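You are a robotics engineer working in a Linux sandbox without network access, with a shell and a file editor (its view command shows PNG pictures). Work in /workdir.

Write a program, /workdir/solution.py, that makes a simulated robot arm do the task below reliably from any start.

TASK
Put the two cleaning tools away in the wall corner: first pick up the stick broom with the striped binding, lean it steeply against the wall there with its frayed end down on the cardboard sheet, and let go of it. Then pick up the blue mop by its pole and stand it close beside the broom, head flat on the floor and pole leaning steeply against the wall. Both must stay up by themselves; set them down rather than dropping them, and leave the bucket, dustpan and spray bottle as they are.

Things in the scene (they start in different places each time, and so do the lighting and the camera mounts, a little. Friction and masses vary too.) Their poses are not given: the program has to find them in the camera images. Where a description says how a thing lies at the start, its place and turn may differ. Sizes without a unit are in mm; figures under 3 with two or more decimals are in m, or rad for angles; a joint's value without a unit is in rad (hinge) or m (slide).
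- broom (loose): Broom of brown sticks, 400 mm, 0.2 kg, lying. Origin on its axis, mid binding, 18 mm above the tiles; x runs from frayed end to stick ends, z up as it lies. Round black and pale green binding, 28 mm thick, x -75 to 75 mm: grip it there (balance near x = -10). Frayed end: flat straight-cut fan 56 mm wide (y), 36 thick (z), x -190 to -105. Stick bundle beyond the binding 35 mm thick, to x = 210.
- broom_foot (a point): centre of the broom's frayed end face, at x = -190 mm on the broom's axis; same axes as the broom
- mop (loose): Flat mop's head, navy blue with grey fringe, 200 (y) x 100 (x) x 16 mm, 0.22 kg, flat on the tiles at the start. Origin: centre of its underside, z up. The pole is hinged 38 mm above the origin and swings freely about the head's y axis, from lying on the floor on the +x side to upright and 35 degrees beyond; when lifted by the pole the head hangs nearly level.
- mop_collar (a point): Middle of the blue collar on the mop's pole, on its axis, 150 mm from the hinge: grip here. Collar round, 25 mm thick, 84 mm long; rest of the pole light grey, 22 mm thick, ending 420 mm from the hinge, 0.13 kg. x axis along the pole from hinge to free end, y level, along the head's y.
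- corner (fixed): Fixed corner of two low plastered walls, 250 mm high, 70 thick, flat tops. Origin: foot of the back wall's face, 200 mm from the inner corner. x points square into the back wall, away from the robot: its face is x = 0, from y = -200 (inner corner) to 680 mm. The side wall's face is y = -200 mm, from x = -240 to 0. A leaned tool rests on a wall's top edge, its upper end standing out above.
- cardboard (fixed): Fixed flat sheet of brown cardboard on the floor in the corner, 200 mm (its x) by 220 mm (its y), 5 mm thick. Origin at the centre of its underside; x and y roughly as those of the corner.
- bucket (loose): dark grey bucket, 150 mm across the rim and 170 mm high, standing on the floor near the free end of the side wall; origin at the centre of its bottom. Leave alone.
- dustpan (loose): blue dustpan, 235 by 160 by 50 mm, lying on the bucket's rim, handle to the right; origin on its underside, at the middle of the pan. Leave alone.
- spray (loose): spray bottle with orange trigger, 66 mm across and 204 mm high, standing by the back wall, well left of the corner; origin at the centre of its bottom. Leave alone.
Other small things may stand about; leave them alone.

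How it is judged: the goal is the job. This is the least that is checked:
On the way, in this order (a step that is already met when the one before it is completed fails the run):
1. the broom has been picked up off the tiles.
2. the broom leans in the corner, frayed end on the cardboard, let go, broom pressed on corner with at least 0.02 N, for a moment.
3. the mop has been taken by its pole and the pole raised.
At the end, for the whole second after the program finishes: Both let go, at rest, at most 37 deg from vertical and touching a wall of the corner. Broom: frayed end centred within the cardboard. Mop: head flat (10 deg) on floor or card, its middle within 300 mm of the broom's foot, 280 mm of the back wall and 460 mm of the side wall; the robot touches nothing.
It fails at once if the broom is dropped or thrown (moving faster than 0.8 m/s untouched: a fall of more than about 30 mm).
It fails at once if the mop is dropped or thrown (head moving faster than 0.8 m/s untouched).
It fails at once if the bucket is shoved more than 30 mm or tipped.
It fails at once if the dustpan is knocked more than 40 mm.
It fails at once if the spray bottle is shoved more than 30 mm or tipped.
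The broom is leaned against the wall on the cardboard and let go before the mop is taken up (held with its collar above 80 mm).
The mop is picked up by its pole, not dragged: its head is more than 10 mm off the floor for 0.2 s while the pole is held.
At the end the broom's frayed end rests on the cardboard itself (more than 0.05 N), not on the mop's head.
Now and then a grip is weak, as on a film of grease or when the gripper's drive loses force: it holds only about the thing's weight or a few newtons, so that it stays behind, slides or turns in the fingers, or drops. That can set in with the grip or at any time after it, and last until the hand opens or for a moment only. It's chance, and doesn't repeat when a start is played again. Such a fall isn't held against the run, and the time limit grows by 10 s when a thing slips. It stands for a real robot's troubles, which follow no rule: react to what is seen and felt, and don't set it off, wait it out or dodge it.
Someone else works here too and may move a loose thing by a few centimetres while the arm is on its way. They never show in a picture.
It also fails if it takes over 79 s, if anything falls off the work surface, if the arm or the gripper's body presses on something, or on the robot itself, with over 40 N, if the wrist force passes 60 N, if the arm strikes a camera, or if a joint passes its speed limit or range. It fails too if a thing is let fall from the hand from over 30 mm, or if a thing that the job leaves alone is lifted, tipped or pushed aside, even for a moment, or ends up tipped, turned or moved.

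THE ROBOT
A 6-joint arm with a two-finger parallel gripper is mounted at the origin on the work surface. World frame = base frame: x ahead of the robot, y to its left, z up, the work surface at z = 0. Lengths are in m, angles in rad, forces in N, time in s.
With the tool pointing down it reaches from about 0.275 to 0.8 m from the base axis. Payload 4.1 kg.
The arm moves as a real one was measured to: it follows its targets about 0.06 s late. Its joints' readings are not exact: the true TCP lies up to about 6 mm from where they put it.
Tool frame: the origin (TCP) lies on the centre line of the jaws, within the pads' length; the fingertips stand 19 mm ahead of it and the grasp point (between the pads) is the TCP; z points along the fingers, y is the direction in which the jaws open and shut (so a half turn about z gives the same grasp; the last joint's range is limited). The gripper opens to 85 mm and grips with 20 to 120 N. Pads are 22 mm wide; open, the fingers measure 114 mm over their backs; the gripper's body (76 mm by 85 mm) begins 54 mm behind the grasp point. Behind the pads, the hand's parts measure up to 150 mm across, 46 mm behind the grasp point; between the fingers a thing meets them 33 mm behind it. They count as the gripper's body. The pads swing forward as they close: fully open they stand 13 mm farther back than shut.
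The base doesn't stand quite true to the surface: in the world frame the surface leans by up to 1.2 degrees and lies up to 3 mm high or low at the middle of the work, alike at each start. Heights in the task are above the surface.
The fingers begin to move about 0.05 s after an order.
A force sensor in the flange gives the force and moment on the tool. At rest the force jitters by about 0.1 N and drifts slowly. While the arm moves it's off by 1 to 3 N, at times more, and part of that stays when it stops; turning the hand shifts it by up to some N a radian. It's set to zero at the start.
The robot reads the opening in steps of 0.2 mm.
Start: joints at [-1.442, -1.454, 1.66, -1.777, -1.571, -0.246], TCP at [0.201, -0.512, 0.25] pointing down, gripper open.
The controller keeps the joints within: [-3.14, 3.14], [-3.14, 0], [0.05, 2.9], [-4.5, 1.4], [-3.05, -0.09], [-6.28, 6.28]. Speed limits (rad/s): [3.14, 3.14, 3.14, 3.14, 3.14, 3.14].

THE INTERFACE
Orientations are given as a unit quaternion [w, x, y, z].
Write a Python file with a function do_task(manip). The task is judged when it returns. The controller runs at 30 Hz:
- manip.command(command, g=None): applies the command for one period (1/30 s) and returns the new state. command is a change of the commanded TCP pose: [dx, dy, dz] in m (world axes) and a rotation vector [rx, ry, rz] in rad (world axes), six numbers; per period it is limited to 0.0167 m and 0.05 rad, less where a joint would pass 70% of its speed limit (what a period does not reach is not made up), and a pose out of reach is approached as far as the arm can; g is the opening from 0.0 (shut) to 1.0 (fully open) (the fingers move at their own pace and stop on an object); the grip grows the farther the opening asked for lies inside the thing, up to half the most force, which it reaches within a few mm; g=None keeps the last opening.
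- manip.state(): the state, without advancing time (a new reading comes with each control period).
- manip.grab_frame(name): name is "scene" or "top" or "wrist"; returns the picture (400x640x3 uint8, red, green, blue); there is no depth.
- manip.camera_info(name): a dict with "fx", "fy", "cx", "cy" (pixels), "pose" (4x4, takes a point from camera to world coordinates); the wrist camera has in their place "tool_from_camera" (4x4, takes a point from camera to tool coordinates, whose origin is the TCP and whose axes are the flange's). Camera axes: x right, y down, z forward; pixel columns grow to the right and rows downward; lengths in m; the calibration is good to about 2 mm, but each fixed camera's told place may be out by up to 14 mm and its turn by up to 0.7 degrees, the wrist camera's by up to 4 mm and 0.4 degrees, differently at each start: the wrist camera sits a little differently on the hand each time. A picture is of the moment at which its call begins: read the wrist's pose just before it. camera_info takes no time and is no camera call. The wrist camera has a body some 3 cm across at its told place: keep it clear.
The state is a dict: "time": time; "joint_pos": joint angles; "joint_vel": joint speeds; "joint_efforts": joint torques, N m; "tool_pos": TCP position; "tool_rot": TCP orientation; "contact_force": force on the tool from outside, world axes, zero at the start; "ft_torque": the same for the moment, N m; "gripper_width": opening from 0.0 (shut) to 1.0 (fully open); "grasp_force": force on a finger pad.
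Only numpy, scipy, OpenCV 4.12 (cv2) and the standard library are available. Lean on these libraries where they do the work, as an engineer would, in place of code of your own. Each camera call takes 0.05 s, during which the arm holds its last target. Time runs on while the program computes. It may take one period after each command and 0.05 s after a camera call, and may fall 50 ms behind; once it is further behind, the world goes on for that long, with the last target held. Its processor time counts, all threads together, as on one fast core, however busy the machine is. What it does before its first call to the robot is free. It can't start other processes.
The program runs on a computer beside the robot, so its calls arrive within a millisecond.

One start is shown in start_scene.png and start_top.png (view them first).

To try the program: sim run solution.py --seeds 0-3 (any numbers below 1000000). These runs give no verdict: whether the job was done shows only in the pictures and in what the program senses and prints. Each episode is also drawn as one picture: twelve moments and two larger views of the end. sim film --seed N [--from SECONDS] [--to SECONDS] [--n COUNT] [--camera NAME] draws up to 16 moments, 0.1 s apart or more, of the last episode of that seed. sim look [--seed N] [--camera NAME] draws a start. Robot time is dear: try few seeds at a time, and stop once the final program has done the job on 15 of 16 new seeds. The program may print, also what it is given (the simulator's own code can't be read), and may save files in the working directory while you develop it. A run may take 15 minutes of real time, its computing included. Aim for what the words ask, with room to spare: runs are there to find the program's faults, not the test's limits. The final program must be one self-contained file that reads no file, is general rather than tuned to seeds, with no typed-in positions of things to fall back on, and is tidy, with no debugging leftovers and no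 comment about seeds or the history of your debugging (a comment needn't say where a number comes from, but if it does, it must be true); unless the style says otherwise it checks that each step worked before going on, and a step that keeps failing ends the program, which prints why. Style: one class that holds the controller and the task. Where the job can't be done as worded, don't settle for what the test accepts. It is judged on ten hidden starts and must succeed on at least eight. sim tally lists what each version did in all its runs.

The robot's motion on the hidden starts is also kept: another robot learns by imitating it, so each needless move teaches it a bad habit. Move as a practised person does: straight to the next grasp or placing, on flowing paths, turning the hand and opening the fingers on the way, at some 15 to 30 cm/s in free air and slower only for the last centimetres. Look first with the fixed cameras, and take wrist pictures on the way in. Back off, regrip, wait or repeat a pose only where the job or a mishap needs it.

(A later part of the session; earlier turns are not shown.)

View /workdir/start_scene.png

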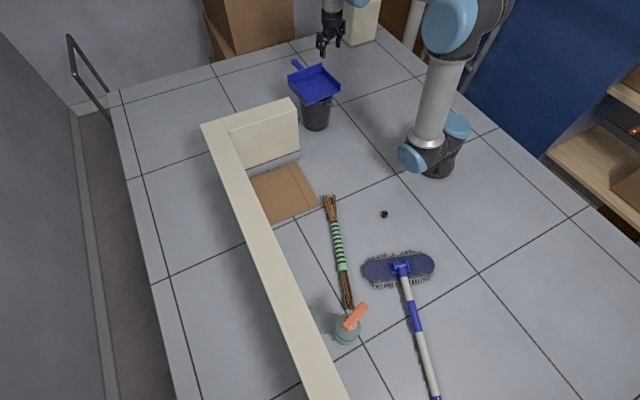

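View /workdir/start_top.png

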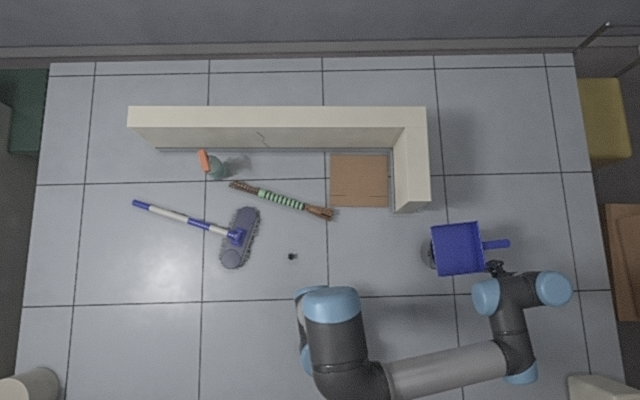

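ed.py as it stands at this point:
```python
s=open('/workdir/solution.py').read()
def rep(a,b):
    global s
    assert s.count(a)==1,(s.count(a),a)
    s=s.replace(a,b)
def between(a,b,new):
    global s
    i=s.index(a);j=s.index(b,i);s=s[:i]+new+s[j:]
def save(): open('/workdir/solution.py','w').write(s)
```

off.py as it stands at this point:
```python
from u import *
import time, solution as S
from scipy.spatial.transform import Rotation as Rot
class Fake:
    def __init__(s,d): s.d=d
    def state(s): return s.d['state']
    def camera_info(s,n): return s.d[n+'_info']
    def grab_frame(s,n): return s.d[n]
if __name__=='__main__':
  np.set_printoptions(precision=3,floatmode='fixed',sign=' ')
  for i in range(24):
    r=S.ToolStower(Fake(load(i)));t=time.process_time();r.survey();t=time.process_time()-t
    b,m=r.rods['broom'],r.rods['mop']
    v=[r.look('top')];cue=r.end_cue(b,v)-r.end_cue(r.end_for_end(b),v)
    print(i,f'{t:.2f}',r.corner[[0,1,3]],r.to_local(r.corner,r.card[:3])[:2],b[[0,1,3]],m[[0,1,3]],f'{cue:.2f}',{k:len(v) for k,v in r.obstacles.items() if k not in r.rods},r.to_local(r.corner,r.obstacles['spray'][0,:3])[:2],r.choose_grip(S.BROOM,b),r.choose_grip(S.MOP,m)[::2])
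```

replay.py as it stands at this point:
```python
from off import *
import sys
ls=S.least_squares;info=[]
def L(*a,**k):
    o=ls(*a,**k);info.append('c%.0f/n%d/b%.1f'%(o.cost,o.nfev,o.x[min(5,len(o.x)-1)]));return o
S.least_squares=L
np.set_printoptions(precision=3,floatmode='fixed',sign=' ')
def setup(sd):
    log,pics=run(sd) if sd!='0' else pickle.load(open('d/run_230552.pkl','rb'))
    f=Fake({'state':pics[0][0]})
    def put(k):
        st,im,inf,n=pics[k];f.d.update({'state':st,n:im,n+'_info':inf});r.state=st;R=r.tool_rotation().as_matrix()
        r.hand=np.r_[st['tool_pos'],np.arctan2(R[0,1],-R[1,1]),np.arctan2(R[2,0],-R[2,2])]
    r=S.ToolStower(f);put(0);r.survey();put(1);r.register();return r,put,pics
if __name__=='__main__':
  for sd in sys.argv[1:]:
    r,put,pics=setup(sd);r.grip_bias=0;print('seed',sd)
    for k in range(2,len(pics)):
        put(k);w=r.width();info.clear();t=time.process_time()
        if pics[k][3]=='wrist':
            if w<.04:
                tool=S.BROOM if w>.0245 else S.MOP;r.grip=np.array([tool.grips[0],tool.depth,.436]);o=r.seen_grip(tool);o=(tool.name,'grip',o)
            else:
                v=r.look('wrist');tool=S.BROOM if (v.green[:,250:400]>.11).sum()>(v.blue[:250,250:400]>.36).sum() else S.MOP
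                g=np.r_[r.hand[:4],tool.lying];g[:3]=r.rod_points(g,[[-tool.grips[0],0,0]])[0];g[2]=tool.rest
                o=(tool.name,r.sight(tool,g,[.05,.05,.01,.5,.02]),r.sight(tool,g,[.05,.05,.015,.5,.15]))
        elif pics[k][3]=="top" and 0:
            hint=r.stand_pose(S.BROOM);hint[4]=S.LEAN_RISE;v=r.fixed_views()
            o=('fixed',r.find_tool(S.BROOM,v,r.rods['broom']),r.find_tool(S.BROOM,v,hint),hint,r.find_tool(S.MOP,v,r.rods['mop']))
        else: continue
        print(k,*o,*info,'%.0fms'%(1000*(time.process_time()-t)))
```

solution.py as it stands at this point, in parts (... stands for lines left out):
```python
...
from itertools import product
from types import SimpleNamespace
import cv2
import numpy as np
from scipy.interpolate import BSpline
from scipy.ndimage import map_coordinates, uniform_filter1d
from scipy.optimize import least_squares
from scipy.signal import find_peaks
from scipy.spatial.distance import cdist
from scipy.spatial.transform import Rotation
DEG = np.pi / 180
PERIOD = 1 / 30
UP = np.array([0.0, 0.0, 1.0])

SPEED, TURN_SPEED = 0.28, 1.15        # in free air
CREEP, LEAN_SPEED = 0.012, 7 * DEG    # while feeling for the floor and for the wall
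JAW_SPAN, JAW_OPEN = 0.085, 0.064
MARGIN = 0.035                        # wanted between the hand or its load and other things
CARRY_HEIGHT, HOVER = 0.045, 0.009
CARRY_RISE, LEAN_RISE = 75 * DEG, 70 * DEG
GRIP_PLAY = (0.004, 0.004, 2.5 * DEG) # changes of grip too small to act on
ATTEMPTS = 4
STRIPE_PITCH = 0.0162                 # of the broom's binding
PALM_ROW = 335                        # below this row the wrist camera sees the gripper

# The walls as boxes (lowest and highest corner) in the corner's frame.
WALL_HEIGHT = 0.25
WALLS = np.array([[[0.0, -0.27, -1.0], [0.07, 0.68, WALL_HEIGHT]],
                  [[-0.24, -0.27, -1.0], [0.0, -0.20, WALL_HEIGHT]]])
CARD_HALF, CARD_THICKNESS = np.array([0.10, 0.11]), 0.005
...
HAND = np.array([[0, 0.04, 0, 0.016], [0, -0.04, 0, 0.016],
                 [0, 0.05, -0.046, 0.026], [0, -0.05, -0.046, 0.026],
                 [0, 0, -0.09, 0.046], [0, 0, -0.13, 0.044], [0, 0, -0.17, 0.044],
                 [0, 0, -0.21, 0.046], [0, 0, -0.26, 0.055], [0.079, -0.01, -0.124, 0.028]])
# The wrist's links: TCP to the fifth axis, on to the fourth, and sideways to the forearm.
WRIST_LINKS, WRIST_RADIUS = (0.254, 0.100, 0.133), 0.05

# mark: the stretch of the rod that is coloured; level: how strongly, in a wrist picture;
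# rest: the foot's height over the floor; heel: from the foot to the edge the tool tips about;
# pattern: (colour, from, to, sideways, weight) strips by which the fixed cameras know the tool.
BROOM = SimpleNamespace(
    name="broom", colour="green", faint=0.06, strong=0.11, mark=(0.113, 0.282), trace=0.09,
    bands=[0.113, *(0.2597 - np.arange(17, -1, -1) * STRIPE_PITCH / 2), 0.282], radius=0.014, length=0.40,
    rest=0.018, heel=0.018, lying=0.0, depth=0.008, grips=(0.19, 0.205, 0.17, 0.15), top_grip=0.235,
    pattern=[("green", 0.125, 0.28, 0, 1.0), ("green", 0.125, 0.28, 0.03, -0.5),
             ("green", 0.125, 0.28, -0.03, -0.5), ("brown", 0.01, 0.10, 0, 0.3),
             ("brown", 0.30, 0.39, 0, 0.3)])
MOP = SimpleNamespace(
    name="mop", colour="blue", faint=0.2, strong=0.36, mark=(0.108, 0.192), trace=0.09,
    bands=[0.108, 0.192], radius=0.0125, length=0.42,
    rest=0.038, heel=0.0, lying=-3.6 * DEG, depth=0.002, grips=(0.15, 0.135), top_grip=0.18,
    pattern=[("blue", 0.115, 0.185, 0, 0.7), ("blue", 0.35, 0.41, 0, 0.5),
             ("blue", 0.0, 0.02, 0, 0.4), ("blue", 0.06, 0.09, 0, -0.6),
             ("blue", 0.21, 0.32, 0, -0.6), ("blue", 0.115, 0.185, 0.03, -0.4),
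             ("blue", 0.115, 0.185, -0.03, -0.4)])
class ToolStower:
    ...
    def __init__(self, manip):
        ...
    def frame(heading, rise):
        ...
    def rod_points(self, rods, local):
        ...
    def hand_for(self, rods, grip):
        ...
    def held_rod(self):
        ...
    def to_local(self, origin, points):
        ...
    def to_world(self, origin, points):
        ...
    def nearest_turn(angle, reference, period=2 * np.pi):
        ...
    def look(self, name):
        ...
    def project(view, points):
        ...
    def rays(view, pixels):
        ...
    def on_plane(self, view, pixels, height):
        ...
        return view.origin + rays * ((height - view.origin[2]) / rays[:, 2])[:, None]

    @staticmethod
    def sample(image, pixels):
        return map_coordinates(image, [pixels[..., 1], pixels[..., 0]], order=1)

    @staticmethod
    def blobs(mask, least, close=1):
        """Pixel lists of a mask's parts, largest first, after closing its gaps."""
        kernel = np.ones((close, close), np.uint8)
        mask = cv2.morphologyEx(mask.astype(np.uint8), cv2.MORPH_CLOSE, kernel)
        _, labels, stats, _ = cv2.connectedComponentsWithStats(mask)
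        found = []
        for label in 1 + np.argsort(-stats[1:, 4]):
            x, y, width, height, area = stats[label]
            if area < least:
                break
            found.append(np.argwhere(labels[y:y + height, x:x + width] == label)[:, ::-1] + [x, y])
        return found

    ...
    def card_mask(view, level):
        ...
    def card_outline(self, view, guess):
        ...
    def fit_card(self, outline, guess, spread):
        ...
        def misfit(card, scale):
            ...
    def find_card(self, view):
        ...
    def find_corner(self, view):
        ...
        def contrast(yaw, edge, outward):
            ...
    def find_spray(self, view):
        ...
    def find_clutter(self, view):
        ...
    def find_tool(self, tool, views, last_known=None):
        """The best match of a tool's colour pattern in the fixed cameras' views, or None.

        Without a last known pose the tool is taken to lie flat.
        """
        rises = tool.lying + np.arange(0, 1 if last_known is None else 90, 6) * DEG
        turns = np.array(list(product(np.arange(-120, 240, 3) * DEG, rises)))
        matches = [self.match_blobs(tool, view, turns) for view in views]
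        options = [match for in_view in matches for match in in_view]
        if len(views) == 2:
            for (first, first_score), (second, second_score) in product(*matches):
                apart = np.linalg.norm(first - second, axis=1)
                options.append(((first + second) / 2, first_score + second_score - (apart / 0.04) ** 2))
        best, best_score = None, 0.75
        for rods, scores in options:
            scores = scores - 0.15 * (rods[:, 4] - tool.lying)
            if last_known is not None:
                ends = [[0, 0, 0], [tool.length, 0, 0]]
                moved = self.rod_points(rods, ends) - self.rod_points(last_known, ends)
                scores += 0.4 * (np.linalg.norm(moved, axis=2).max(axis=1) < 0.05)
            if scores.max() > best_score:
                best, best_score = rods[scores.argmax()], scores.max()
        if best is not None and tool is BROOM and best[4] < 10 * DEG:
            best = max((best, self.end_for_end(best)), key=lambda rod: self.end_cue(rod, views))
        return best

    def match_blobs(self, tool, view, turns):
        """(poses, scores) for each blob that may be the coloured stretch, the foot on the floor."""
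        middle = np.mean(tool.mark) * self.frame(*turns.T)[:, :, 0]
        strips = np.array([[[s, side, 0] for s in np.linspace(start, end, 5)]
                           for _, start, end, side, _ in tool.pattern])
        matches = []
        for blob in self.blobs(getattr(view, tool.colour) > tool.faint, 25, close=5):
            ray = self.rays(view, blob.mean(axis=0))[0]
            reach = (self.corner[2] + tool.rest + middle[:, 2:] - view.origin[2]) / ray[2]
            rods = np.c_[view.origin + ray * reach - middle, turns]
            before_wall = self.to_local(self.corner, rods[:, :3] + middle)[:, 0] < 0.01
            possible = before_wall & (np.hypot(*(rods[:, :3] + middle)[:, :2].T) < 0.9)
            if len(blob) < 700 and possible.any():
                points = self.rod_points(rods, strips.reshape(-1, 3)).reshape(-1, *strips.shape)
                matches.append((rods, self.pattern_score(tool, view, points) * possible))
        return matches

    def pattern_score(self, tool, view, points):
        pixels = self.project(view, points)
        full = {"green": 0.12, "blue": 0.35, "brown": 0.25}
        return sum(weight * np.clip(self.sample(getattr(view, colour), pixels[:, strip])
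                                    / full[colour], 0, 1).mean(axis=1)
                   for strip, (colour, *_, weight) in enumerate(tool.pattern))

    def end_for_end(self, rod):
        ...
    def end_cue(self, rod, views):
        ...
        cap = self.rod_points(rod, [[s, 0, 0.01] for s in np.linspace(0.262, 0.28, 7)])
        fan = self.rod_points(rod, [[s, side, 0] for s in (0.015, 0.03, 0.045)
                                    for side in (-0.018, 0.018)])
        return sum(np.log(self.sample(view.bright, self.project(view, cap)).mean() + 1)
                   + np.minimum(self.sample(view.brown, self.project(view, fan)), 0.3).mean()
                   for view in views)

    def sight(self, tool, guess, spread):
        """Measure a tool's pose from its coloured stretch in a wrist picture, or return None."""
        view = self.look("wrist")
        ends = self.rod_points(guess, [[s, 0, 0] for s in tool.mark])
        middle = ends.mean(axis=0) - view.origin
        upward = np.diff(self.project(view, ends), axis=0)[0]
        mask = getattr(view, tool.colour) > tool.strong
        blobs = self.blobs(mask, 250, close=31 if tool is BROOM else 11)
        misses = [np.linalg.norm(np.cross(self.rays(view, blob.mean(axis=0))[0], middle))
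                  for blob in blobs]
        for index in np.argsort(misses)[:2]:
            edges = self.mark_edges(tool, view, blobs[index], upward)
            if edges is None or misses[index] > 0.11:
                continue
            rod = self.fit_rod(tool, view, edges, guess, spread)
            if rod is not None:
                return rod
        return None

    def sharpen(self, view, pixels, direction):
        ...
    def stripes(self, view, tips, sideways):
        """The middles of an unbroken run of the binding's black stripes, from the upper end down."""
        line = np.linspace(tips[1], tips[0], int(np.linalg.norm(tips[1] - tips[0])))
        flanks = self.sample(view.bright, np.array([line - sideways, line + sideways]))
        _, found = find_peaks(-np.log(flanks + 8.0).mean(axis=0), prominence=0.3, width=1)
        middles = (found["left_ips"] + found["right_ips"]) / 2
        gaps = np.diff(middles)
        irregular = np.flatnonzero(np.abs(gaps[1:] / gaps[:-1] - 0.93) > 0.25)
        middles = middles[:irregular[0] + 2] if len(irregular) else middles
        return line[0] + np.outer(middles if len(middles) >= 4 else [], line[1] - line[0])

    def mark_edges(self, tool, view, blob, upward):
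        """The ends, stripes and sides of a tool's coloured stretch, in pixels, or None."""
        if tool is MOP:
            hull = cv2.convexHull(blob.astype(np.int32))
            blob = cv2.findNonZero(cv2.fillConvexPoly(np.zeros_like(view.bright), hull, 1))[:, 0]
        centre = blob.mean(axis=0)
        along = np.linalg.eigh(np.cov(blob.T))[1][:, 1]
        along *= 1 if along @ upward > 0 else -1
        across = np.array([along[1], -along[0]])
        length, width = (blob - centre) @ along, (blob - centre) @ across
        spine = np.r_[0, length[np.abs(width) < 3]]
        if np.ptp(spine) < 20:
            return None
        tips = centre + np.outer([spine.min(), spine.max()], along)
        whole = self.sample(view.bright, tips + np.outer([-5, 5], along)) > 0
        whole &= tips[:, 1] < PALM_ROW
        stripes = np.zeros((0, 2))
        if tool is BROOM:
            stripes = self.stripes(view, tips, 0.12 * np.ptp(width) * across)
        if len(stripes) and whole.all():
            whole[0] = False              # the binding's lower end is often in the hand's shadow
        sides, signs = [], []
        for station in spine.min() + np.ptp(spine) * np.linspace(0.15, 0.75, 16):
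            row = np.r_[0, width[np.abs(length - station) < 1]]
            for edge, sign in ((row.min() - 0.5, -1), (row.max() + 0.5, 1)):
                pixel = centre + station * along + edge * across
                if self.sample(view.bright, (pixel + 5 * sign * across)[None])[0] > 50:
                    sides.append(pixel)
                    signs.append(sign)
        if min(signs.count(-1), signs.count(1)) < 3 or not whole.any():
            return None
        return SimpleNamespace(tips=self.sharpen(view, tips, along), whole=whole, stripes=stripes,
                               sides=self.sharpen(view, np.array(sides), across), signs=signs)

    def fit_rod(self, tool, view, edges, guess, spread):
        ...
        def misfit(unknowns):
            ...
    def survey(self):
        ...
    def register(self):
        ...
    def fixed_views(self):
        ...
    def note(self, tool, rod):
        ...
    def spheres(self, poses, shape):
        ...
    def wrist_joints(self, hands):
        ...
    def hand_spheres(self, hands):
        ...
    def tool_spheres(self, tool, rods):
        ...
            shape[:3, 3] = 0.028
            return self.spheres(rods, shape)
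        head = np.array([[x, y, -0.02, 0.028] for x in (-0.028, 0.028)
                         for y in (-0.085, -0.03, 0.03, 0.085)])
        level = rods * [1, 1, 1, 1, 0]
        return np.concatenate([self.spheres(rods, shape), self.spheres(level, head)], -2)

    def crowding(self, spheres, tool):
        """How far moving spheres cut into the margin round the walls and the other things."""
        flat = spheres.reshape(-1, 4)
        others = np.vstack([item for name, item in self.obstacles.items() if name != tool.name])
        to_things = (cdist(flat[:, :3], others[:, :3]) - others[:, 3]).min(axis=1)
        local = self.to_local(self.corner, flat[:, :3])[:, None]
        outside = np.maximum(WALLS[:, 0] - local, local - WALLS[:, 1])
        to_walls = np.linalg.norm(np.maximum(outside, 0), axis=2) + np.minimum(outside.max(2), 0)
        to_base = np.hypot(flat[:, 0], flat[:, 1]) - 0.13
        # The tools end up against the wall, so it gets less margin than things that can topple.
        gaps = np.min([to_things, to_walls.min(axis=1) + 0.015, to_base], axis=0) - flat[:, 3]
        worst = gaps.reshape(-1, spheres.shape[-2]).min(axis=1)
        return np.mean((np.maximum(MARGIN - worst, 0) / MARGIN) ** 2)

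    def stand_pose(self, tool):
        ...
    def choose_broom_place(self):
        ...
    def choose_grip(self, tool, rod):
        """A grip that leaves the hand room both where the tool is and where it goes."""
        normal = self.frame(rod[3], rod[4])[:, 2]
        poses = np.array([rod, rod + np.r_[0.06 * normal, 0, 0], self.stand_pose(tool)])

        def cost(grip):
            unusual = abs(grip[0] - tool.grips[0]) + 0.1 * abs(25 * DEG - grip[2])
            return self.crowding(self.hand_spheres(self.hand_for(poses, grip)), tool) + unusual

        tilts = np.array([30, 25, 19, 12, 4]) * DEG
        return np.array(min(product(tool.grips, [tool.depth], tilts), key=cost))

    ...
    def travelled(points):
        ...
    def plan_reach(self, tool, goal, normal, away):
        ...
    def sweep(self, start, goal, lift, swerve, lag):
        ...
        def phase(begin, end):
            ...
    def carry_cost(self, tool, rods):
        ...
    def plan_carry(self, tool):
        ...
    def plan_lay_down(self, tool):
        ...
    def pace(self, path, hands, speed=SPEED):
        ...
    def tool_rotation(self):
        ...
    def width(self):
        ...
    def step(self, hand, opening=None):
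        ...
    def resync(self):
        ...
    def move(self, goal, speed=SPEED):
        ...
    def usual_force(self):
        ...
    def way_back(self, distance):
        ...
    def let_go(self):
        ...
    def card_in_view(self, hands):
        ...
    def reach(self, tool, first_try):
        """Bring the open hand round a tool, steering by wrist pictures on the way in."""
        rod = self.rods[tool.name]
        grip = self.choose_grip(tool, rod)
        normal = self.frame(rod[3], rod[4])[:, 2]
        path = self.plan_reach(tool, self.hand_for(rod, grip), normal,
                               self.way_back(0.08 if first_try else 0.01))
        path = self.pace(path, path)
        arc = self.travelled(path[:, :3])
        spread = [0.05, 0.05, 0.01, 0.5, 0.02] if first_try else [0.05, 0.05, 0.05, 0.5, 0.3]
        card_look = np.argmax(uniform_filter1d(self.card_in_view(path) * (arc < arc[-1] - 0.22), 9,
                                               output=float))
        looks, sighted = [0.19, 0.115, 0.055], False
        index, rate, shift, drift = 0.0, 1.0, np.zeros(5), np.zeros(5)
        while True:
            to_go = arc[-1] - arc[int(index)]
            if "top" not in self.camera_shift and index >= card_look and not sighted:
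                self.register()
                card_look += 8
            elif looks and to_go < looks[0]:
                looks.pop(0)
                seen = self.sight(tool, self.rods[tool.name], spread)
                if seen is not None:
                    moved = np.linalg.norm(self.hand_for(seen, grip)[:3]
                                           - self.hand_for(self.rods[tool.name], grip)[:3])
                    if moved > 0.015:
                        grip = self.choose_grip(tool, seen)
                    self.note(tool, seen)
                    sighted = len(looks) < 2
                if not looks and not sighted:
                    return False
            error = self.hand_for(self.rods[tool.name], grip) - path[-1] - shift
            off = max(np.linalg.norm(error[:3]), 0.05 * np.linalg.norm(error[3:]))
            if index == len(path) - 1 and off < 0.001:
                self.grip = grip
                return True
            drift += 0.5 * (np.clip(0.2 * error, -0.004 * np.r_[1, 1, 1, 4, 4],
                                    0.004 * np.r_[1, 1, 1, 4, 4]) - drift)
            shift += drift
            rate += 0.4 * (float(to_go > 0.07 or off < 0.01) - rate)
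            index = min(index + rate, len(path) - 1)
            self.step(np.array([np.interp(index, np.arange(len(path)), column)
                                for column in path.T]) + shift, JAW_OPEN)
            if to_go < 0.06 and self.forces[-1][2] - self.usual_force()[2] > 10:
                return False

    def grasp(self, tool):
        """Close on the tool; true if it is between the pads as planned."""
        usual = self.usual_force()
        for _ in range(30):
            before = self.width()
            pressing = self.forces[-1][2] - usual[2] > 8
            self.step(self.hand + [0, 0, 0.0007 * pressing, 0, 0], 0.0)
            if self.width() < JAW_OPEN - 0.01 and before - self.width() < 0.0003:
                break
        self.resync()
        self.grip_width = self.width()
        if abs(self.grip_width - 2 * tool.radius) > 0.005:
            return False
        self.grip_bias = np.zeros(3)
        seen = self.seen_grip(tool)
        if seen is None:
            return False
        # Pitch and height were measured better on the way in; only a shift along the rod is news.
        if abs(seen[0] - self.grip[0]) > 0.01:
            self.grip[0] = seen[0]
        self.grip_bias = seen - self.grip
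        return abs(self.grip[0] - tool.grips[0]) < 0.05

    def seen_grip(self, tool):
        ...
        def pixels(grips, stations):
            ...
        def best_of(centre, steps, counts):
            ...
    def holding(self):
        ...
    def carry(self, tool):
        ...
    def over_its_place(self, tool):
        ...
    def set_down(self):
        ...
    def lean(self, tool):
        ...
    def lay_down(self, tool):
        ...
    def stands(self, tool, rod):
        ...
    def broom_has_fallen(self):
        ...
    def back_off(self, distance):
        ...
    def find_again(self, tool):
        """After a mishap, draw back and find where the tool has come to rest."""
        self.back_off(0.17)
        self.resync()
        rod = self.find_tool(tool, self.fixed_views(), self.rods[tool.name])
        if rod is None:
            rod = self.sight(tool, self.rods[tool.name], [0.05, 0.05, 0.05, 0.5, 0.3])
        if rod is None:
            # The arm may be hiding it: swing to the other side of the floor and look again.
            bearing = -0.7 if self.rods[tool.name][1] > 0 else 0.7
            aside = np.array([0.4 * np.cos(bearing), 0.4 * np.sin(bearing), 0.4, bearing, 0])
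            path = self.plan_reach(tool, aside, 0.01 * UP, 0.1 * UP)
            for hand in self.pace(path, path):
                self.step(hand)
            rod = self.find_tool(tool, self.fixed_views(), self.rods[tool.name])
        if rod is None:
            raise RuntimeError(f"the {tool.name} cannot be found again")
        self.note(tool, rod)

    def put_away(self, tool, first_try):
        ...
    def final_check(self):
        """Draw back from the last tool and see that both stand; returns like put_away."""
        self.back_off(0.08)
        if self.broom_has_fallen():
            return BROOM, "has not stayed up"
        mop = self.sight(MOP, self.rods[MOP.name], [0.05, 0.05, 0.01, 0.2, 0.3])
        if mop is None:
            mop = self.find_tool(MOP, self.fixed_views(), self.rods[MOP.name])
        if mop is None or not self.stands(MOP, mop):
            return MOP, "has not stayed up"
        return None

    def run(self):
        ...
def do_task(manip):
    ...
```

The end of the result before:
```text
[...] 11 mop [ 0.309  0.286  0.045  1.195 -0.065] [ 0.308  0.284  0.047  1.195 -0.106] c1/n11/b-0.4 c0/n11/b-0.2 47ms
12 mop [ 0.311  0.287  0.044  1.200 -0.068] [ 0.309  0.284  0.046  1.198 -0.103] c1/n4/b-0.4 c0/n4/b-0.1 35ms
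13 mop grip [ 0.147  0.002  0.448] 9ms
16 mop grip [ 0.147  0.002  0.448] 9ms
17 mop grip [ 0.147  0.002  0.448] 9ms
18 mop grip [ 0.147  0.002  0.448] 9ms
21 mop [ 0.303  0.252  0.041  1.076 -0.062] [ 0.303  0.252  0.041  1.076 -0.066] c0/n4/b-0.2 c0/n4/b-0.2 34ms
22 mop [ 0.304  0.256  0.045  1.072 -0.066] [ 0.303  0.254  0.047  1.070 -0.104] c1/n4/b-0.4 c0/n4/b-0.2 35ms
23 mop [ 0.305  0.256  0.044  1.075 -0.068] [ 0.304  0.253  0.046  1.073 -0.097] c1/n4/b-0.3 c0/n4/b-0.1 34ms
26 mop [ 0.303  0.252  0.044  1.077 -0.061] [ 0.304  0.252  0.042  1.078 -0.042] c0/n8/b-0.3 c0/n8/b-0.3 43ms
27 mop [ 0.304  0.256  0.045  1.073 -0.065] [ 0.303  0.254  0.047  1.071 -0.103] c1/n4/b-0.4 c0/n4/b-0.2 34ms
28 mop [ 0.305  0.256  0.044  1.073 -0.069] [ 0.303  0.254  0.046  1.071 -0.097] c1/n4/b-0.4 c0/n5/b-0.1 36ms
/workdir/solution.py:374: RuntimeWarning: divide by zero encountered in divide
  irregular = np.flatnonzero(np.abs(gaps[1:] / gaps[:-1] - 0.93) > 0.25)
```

```bash
cd /workdir; python3 - <<'E'
from ed import *
rep('''        if tool is MOP:
            hull = cv2.convexHull(blob.astype(np.int32))
            blob = cv2.findNonZero(cv2.fillConvexPoly(np.zeros_like(view.bright), hull, 1))[:, 0]
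''','')
rep("def blobs(mask, least, close=1):","def blobs(mask, least, close=(1, 1)):")
rep("np.ones((close, close), np.uint8)","np.ones(close, np.uint8)")
rep("close=31 if tool is BROOM else 11)","close=(31, 31) if tool is BROOM else (3, 17))")
rep("25, close=5)","25, close=(5, 5))")
rep("        flanks = self","        sideways = np.outer(np.linspace(1, 0.5, len(line)), sideways)\n        flanks = self")
rep("np.abs(gaps[1:] / gaps[:-1] - 0.93) > 0.25)","np.abs(gaps[1:] - 0.93 * gaps[:-1]) >= 0.25 * gaps[:-1])")
rep("GRIP_PLAY = (0.004, 0.004, 2.5 * DEG) #","GRIP_PLAY = (0.006, 0.005, 5 * DEG)   #")
rep("""                options.append(((first + second) / 2, first_score + second_score - (apart / 0.04) ** 2))
        best, best_score = None, 0.75
        for rods, scores in options:
            scores = scores - 0.15 * (rods[:, 4] - tool.lying)
""","""                options.append(((first + second) / 2, np.maximum(first_score, second_score),
                                np.minimum(first_score, second_score) - (apart / 0.04) ** 2))
        best, best_score = None, 0.0
        for rods, scores, support in options:
            scores = np.where(scores > tool.match, scores + support - 0.15 * rods[:, 4], -1.0)
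""")
rep("options = [match for in_view","options = [(*match, 0) for in_view")
rep("faint=0.06,","match=0.8, faint=0.06,");rep("faint=0.2,","match=1.22, faint=0.2,")
rep('''        strips = np.array([[[s, side, 0] for s in np.linspace(start, end, 5)]
                           for _, start, end, side, _ in tool.pattern])
''','')
rep('''                points = self.rod_points(rods, strips.reshape(-1, 3)).reshape(-1, *strips.shape)
''','')
rep("self.pattern_score(tool, view, points) * possible","self.pattern_score(tool, view, rods) * possible")
rep('''    def pattern_score(self, tool, view, points):
        pixels = self.project(view, points)
''','''    def pattern_score(self, tool, view, rods):
        strips = np.array([[[s, side, 0] for s in np.linspace(start, end, 5)]
                           for _, start, end, side, _ in tool.pattern])
        points = self.rod_points(rods, strips.reshape(-1, 3)).reshape(-1, *strips.shape)
        pixels = self.project(view, points)
''')
rep('''    def sight(self, tool, guess, spread):
        """Measure a tool's pose from its coloured stretch in a wrist picture, or return None."""
        view = self.look("wrist")
''','''    def sight(self, tool, view, guess, sure):
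        """Measure a tool's pose from its coloured stretch in a wrist picture, or return None.

        If sure, the tool is known to lie flat on the tiles.
        """
        spread = [0.05, 0.05, 0.01, 0.5, 0.02 if sure else 0.04 + 0.2 * abs(guess[4])]
''')
rep("        spread = [0.05, 0.05, 0.01, 0.5, 0.02] if first_try else [0.05, 0.05, 0.05, 0.5, 0.3]\n","")
rep("self.sight(tool, self.rods[tool.name], spread)",'self.sight(tool, self.look("wrist"), self.rods[tool.name], first_try)')
rep("self.sight(MOP, self.rods[MOP.name], [0.05, 0.05, 0.01, 0.2, 0.3])",'self.sight(MOP, self.look("wrist"), self.rods[MOP.name], False)')
rep('''        rod = self.find_tool(tool, self.fixed_views(), self.rods[tool.name])
        if rod is None:
            rod = self.sight(tool, self.rods[tool.name], [0.05, 0.05, 0.05, 0.5, 0.3])
''','''        view, last = self.look("wrist"), self.rods[tool.name]
        flat = np.r_[last[:2], self.corner[2] + tool.rest, last[3], tool.lying]
        rod = self.sight(tool, view, flat, False)
        if (rod is None or self.pattern_score(tool, view, rod[None])[0] < 0.75 * tool.match
                or abs(rod[2] - flat[2]) > 0.015):
            rod = self.find_tool(tool, self.fixed_views(), last)
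''')
rep('''    def crowding(self, spheres, tool):
        """How far moving spheres cut into the margin round the walls and the other things."""
''','''    def gaps(self, spheres, tool):
        """For each set of spheres, its distance from the walls and all things but the tool."""
''')
rep('''        worst = gaps.reshape(-1, spheres.shape[-2]).min(axis=1)
        return np.mean((np.maximum(MARGIN - worst, 0) / MARGIN) ** 2)
''','''        return gaps.reshape(-1, spheres.shape[-2]).min(axis=1)

    def crowding(self, spheres, tool):
        return np.mean((np.maximum(MARGIN - self.gaps(spheres, tool), 0) / MARGIN) ** 2)
''')
rep('''        return np.array(min(product(tool.grips, [tool.depth], tilts), key=cost))
''','''        grip = np.array(min(product(tool.grips, [tool.depth], tilts), key=cost))
        if self.gaps(self.hand_spheres(self.hand_for(rod, grip)), tool)[0] < -0.02:
            raise RuntimeError(f"there is no room for the hand where the {tool.name} is")
        return grip
''')
rep('''            if to_go < 0.06 and self.forces[-1][2] - self.usual_force()[2] > 10:
                return False
''','''            if to_go < 0.15 and np.linalg.norm(self.forces[-1] - self.usual_force()) > 10:
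                self.step(self.hand + np.r_[0.012 * normal, 0, 0])
                return False
''')
rep('''        if abs(seen[0] - self.grip[0]) > 0.01:
            self.grip[0] = seen[0]
        self.grip_bias = seen - self.grip
        return abs(self.grip[0] - tool.grips[0]) < 0.05
''','''        if abs(seen[0] - self.grip[0]) > 0.007:
            self.grip[0] = seen[0]
        self.grip_bias = np.clip(seen - self.grip, -np.array(GRIP_PLAY), GRIP_PLAY)
        return min(tool.grips) - 0.015 < self.grip[0] < tool.top_grip
''')
save()
E
sed -i 's/r.sight(tool,g,\[.05,.05,.01,.5,.02\]),r.sight(tool,g,\[.05,.05,.015,.5,.15\])/r.sight(tool,v,g,True),r.sight(tool,v,g,False),r.pattern_score(tool,v,r.sight(tool,v,g,False)[None])/' replay.py; OMP_NUM_THREADS=1 python3 replay.py 18 20 | grep -v grip | cut -c1-100
cat > off4.py <<'E'
from off import *
o=[]
for i in range(24):
    r=S.ToolStower(Fake(load(i)));r.survey();v=r.look('top');o.append([r.pattern_score(t,v,r.rods[t.name][None])[0] for t in (S.BROOM,S.MOP)])
print(np.array(o).T.round(2))
E
python3 off4.py
```

```text
seed 18
2 broom [ 0.455 -0.099  0.016  1.288 -0.001] [ 0.455 -0.099  0.016  1.288 -0.004] [ 0.470] c5/n10/b-
3 broom [ 0.460 -0.101  0.021  1.329  0.000] [ 0.460 -0.101  0.021  1.329  0.001] [ 0.621] c4/n13/b-
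4 broom [ 0.463 -0.101  0.022  1.342  0.005] [ 0.463 -0.101  0.021  1.341  0.006] [ 0.742] c4/n15/b-
13 broom [ 0.459 -0.286  0.026  1.451 -0.003] [ 0.459 -0.287  0.026  1.451 -0.006] [ 0.872] c3/n10/b
14 broom [ 0.461 -0.288  0.025  1.458 -0.009] [ 0.461 -0.288  0.025  1.458 -0.012] [ 0.932] c4/n19/b
15 broom [ 0.461 -0.287  0.027  1.455 -0.009] [ 0.461 -0.288  0.028  1.453 -0.025] [ 1.037] c5/n7/b-
21 mop [ 0.343  0.279  0.045  1.050 -0.062] [ 0.343  0.280  0.045  1.050 -0.058] [ 1.092] c2/n13/b-0
22 mop [ 0.342  0.280  0.044  1.034 -0.065] [ 0.342  0.280  0.044  1.034 -0.076] [ 1.096] c1/n9/b-0.
23 mop [ 0.343  0.280  0.044  1.033 -0.070] [ 0.342  0.279  0.045  1.032 -0.089] [ 0.970] c1/n5/b-0.
33 mop [ 0.330  0.226  0.047  0.825 -0.067] [ 0.329  0.225  0.047  0.824 -0.082] [ 1.098] c1/n4/b-0.
34 mop [ 0.330  0.226  0.046  0.825 -0.066] [ 0.329  0.225  0.046  0.824 -0.079] [ 1.097] c1/n4/b-0.
35 mop [ 0.329  0.224  0.044  0.827 -0.067] [ 0.329  0.223  0.044  0.827 -0.080] [ 1.097] c1/n4/b-0.
36 mop [ 0.330  0.224  0.044  0.827 -0.071] [ 0.328  0.222  0.045  0.826 -0.088] [ 0.820] c1/n4/b-0.
46 mop [ 0.461  0.040  0.044  2.050 -0.066] [ 0.462  0.039  0.045  2.050 -0.079] [ 1.090] c1/n10/b-0
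47 mop [ 0.461  0.039  0.043  2.041 -0.069] [ 0.461  0.038  0.044  2.041 -0.089] [ 1.094] c1/n8/b-0.
48 mop [ 0.460  0.039  0.043  2.031 -0.076] [ 0.462  0.036  0.045  2.030 -0.103] [ 0.806] c1/n5/b-0.
59 mop [ 0.516 -0.055  0.046  2.180 -0.066] [ 0.517 -0.056  0.046  2.180 -0.080] [ 1.096] c1/n8/b-0.
60 mop [ 0.517 -0.055  0.043  2.182 -0.069] [ 0.518 -0.057  0.044  2.181 -0.089] [ 1.096] c1/n4/b-0.
61 mop [ 0.517 -0.056  0.043  2.177 -0.072] [ 0.518 -0.057  0.044  2.176 -0.091] [ 0.752] c1/n5/b-0.
seed 20
2 broom [ 0.490 -0.039  0.013  1.690 -0.003] [ 0.490 -0.040  0.013  1.690 -0.010] [ 0.660] c4/n13/b-
3 broom [ 0.494 -0.036  0.020  1.706  0.001] [ 0.494 -0.036  0.020  1.706  0.002] [ 0.530] c3/n14/b-
4 broom [ 0.496 -0.037  0.021  1.712 -0.005] [ 0.496 -0.037  0.021  1.712 -0.005] [ 0.868] c5/n14/b-
10 mop [ 0.308  0.285  0.045  1.193 -0.062] [ 0.308  0.285  0.045  1.193 -0.060] [ 1.033] c1/n13/b-0
11 mop [ 0.309  0.286  0.045  1.196 -0.065] [ 0.309  0.286  0.045  1.196 -0.074] [ 0.952] c1/n11/b-0
12 mop [ 0.311  0.287  0.044  1.200 -0.068] [ 0.310  0.285  0.044  1.199 -0.082] [ 0.597] c1/n4/b-0.
21 mop [ 0.304  0.253  0.041  1.077 -0.062] [ 0.304  0.253  0.041  1.077 -0.060] [ 1.096] c0/n4/b-0.
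22 mop [ 0.304  0.256  0.045  1.072 -0.066] [ 0.304  0.255  0.045  1.072 -0.076] [ 0.864] c1/n4/b-0.
23 mop [ 0.305  0.255  0.042  1.076 -0.066] [ 0.305  0.254  0.042  1.075 -0.073] [ 0.550] c0/n4/b-0.
26 mop [ 0.303  0.252  0.044  1.076 -0.061] [ 0.303  0.252  0.043  1.077 -0.052] [ 1.366] c0/n8/b-0.
27 mop [ 0.304  0.256  0.045  1.072 -0.065] [ 0.303  0.255  0.045  1.072 -0.074] [ 0.882] c1/n4/b-0.
28 mop [ 0.305  0.255  0.042  1.074 -0.066] [ 0.304  0.254  0.043  1.073 -0.075] [ 0.370] c0/n4/b-0.
[[1.5  1.44 1.5  1.44 1.43 1.48 1.2  1.4  1.48 1.48 1.39 1.47 1.49 1.43 1.48 1.4  1.48 1.42 1.4  1.31 1.4  1.41 1.47 1.42]
 [1.51 1.52 1.37 1.45 1.52 1.33 1.5  1.51 1.5  1.51 1.48 1.53 1.52 1.46 1.52 1.46 1.53 1.47 1.54 1.48 1.55 1.42 1.5  1.53]]
```

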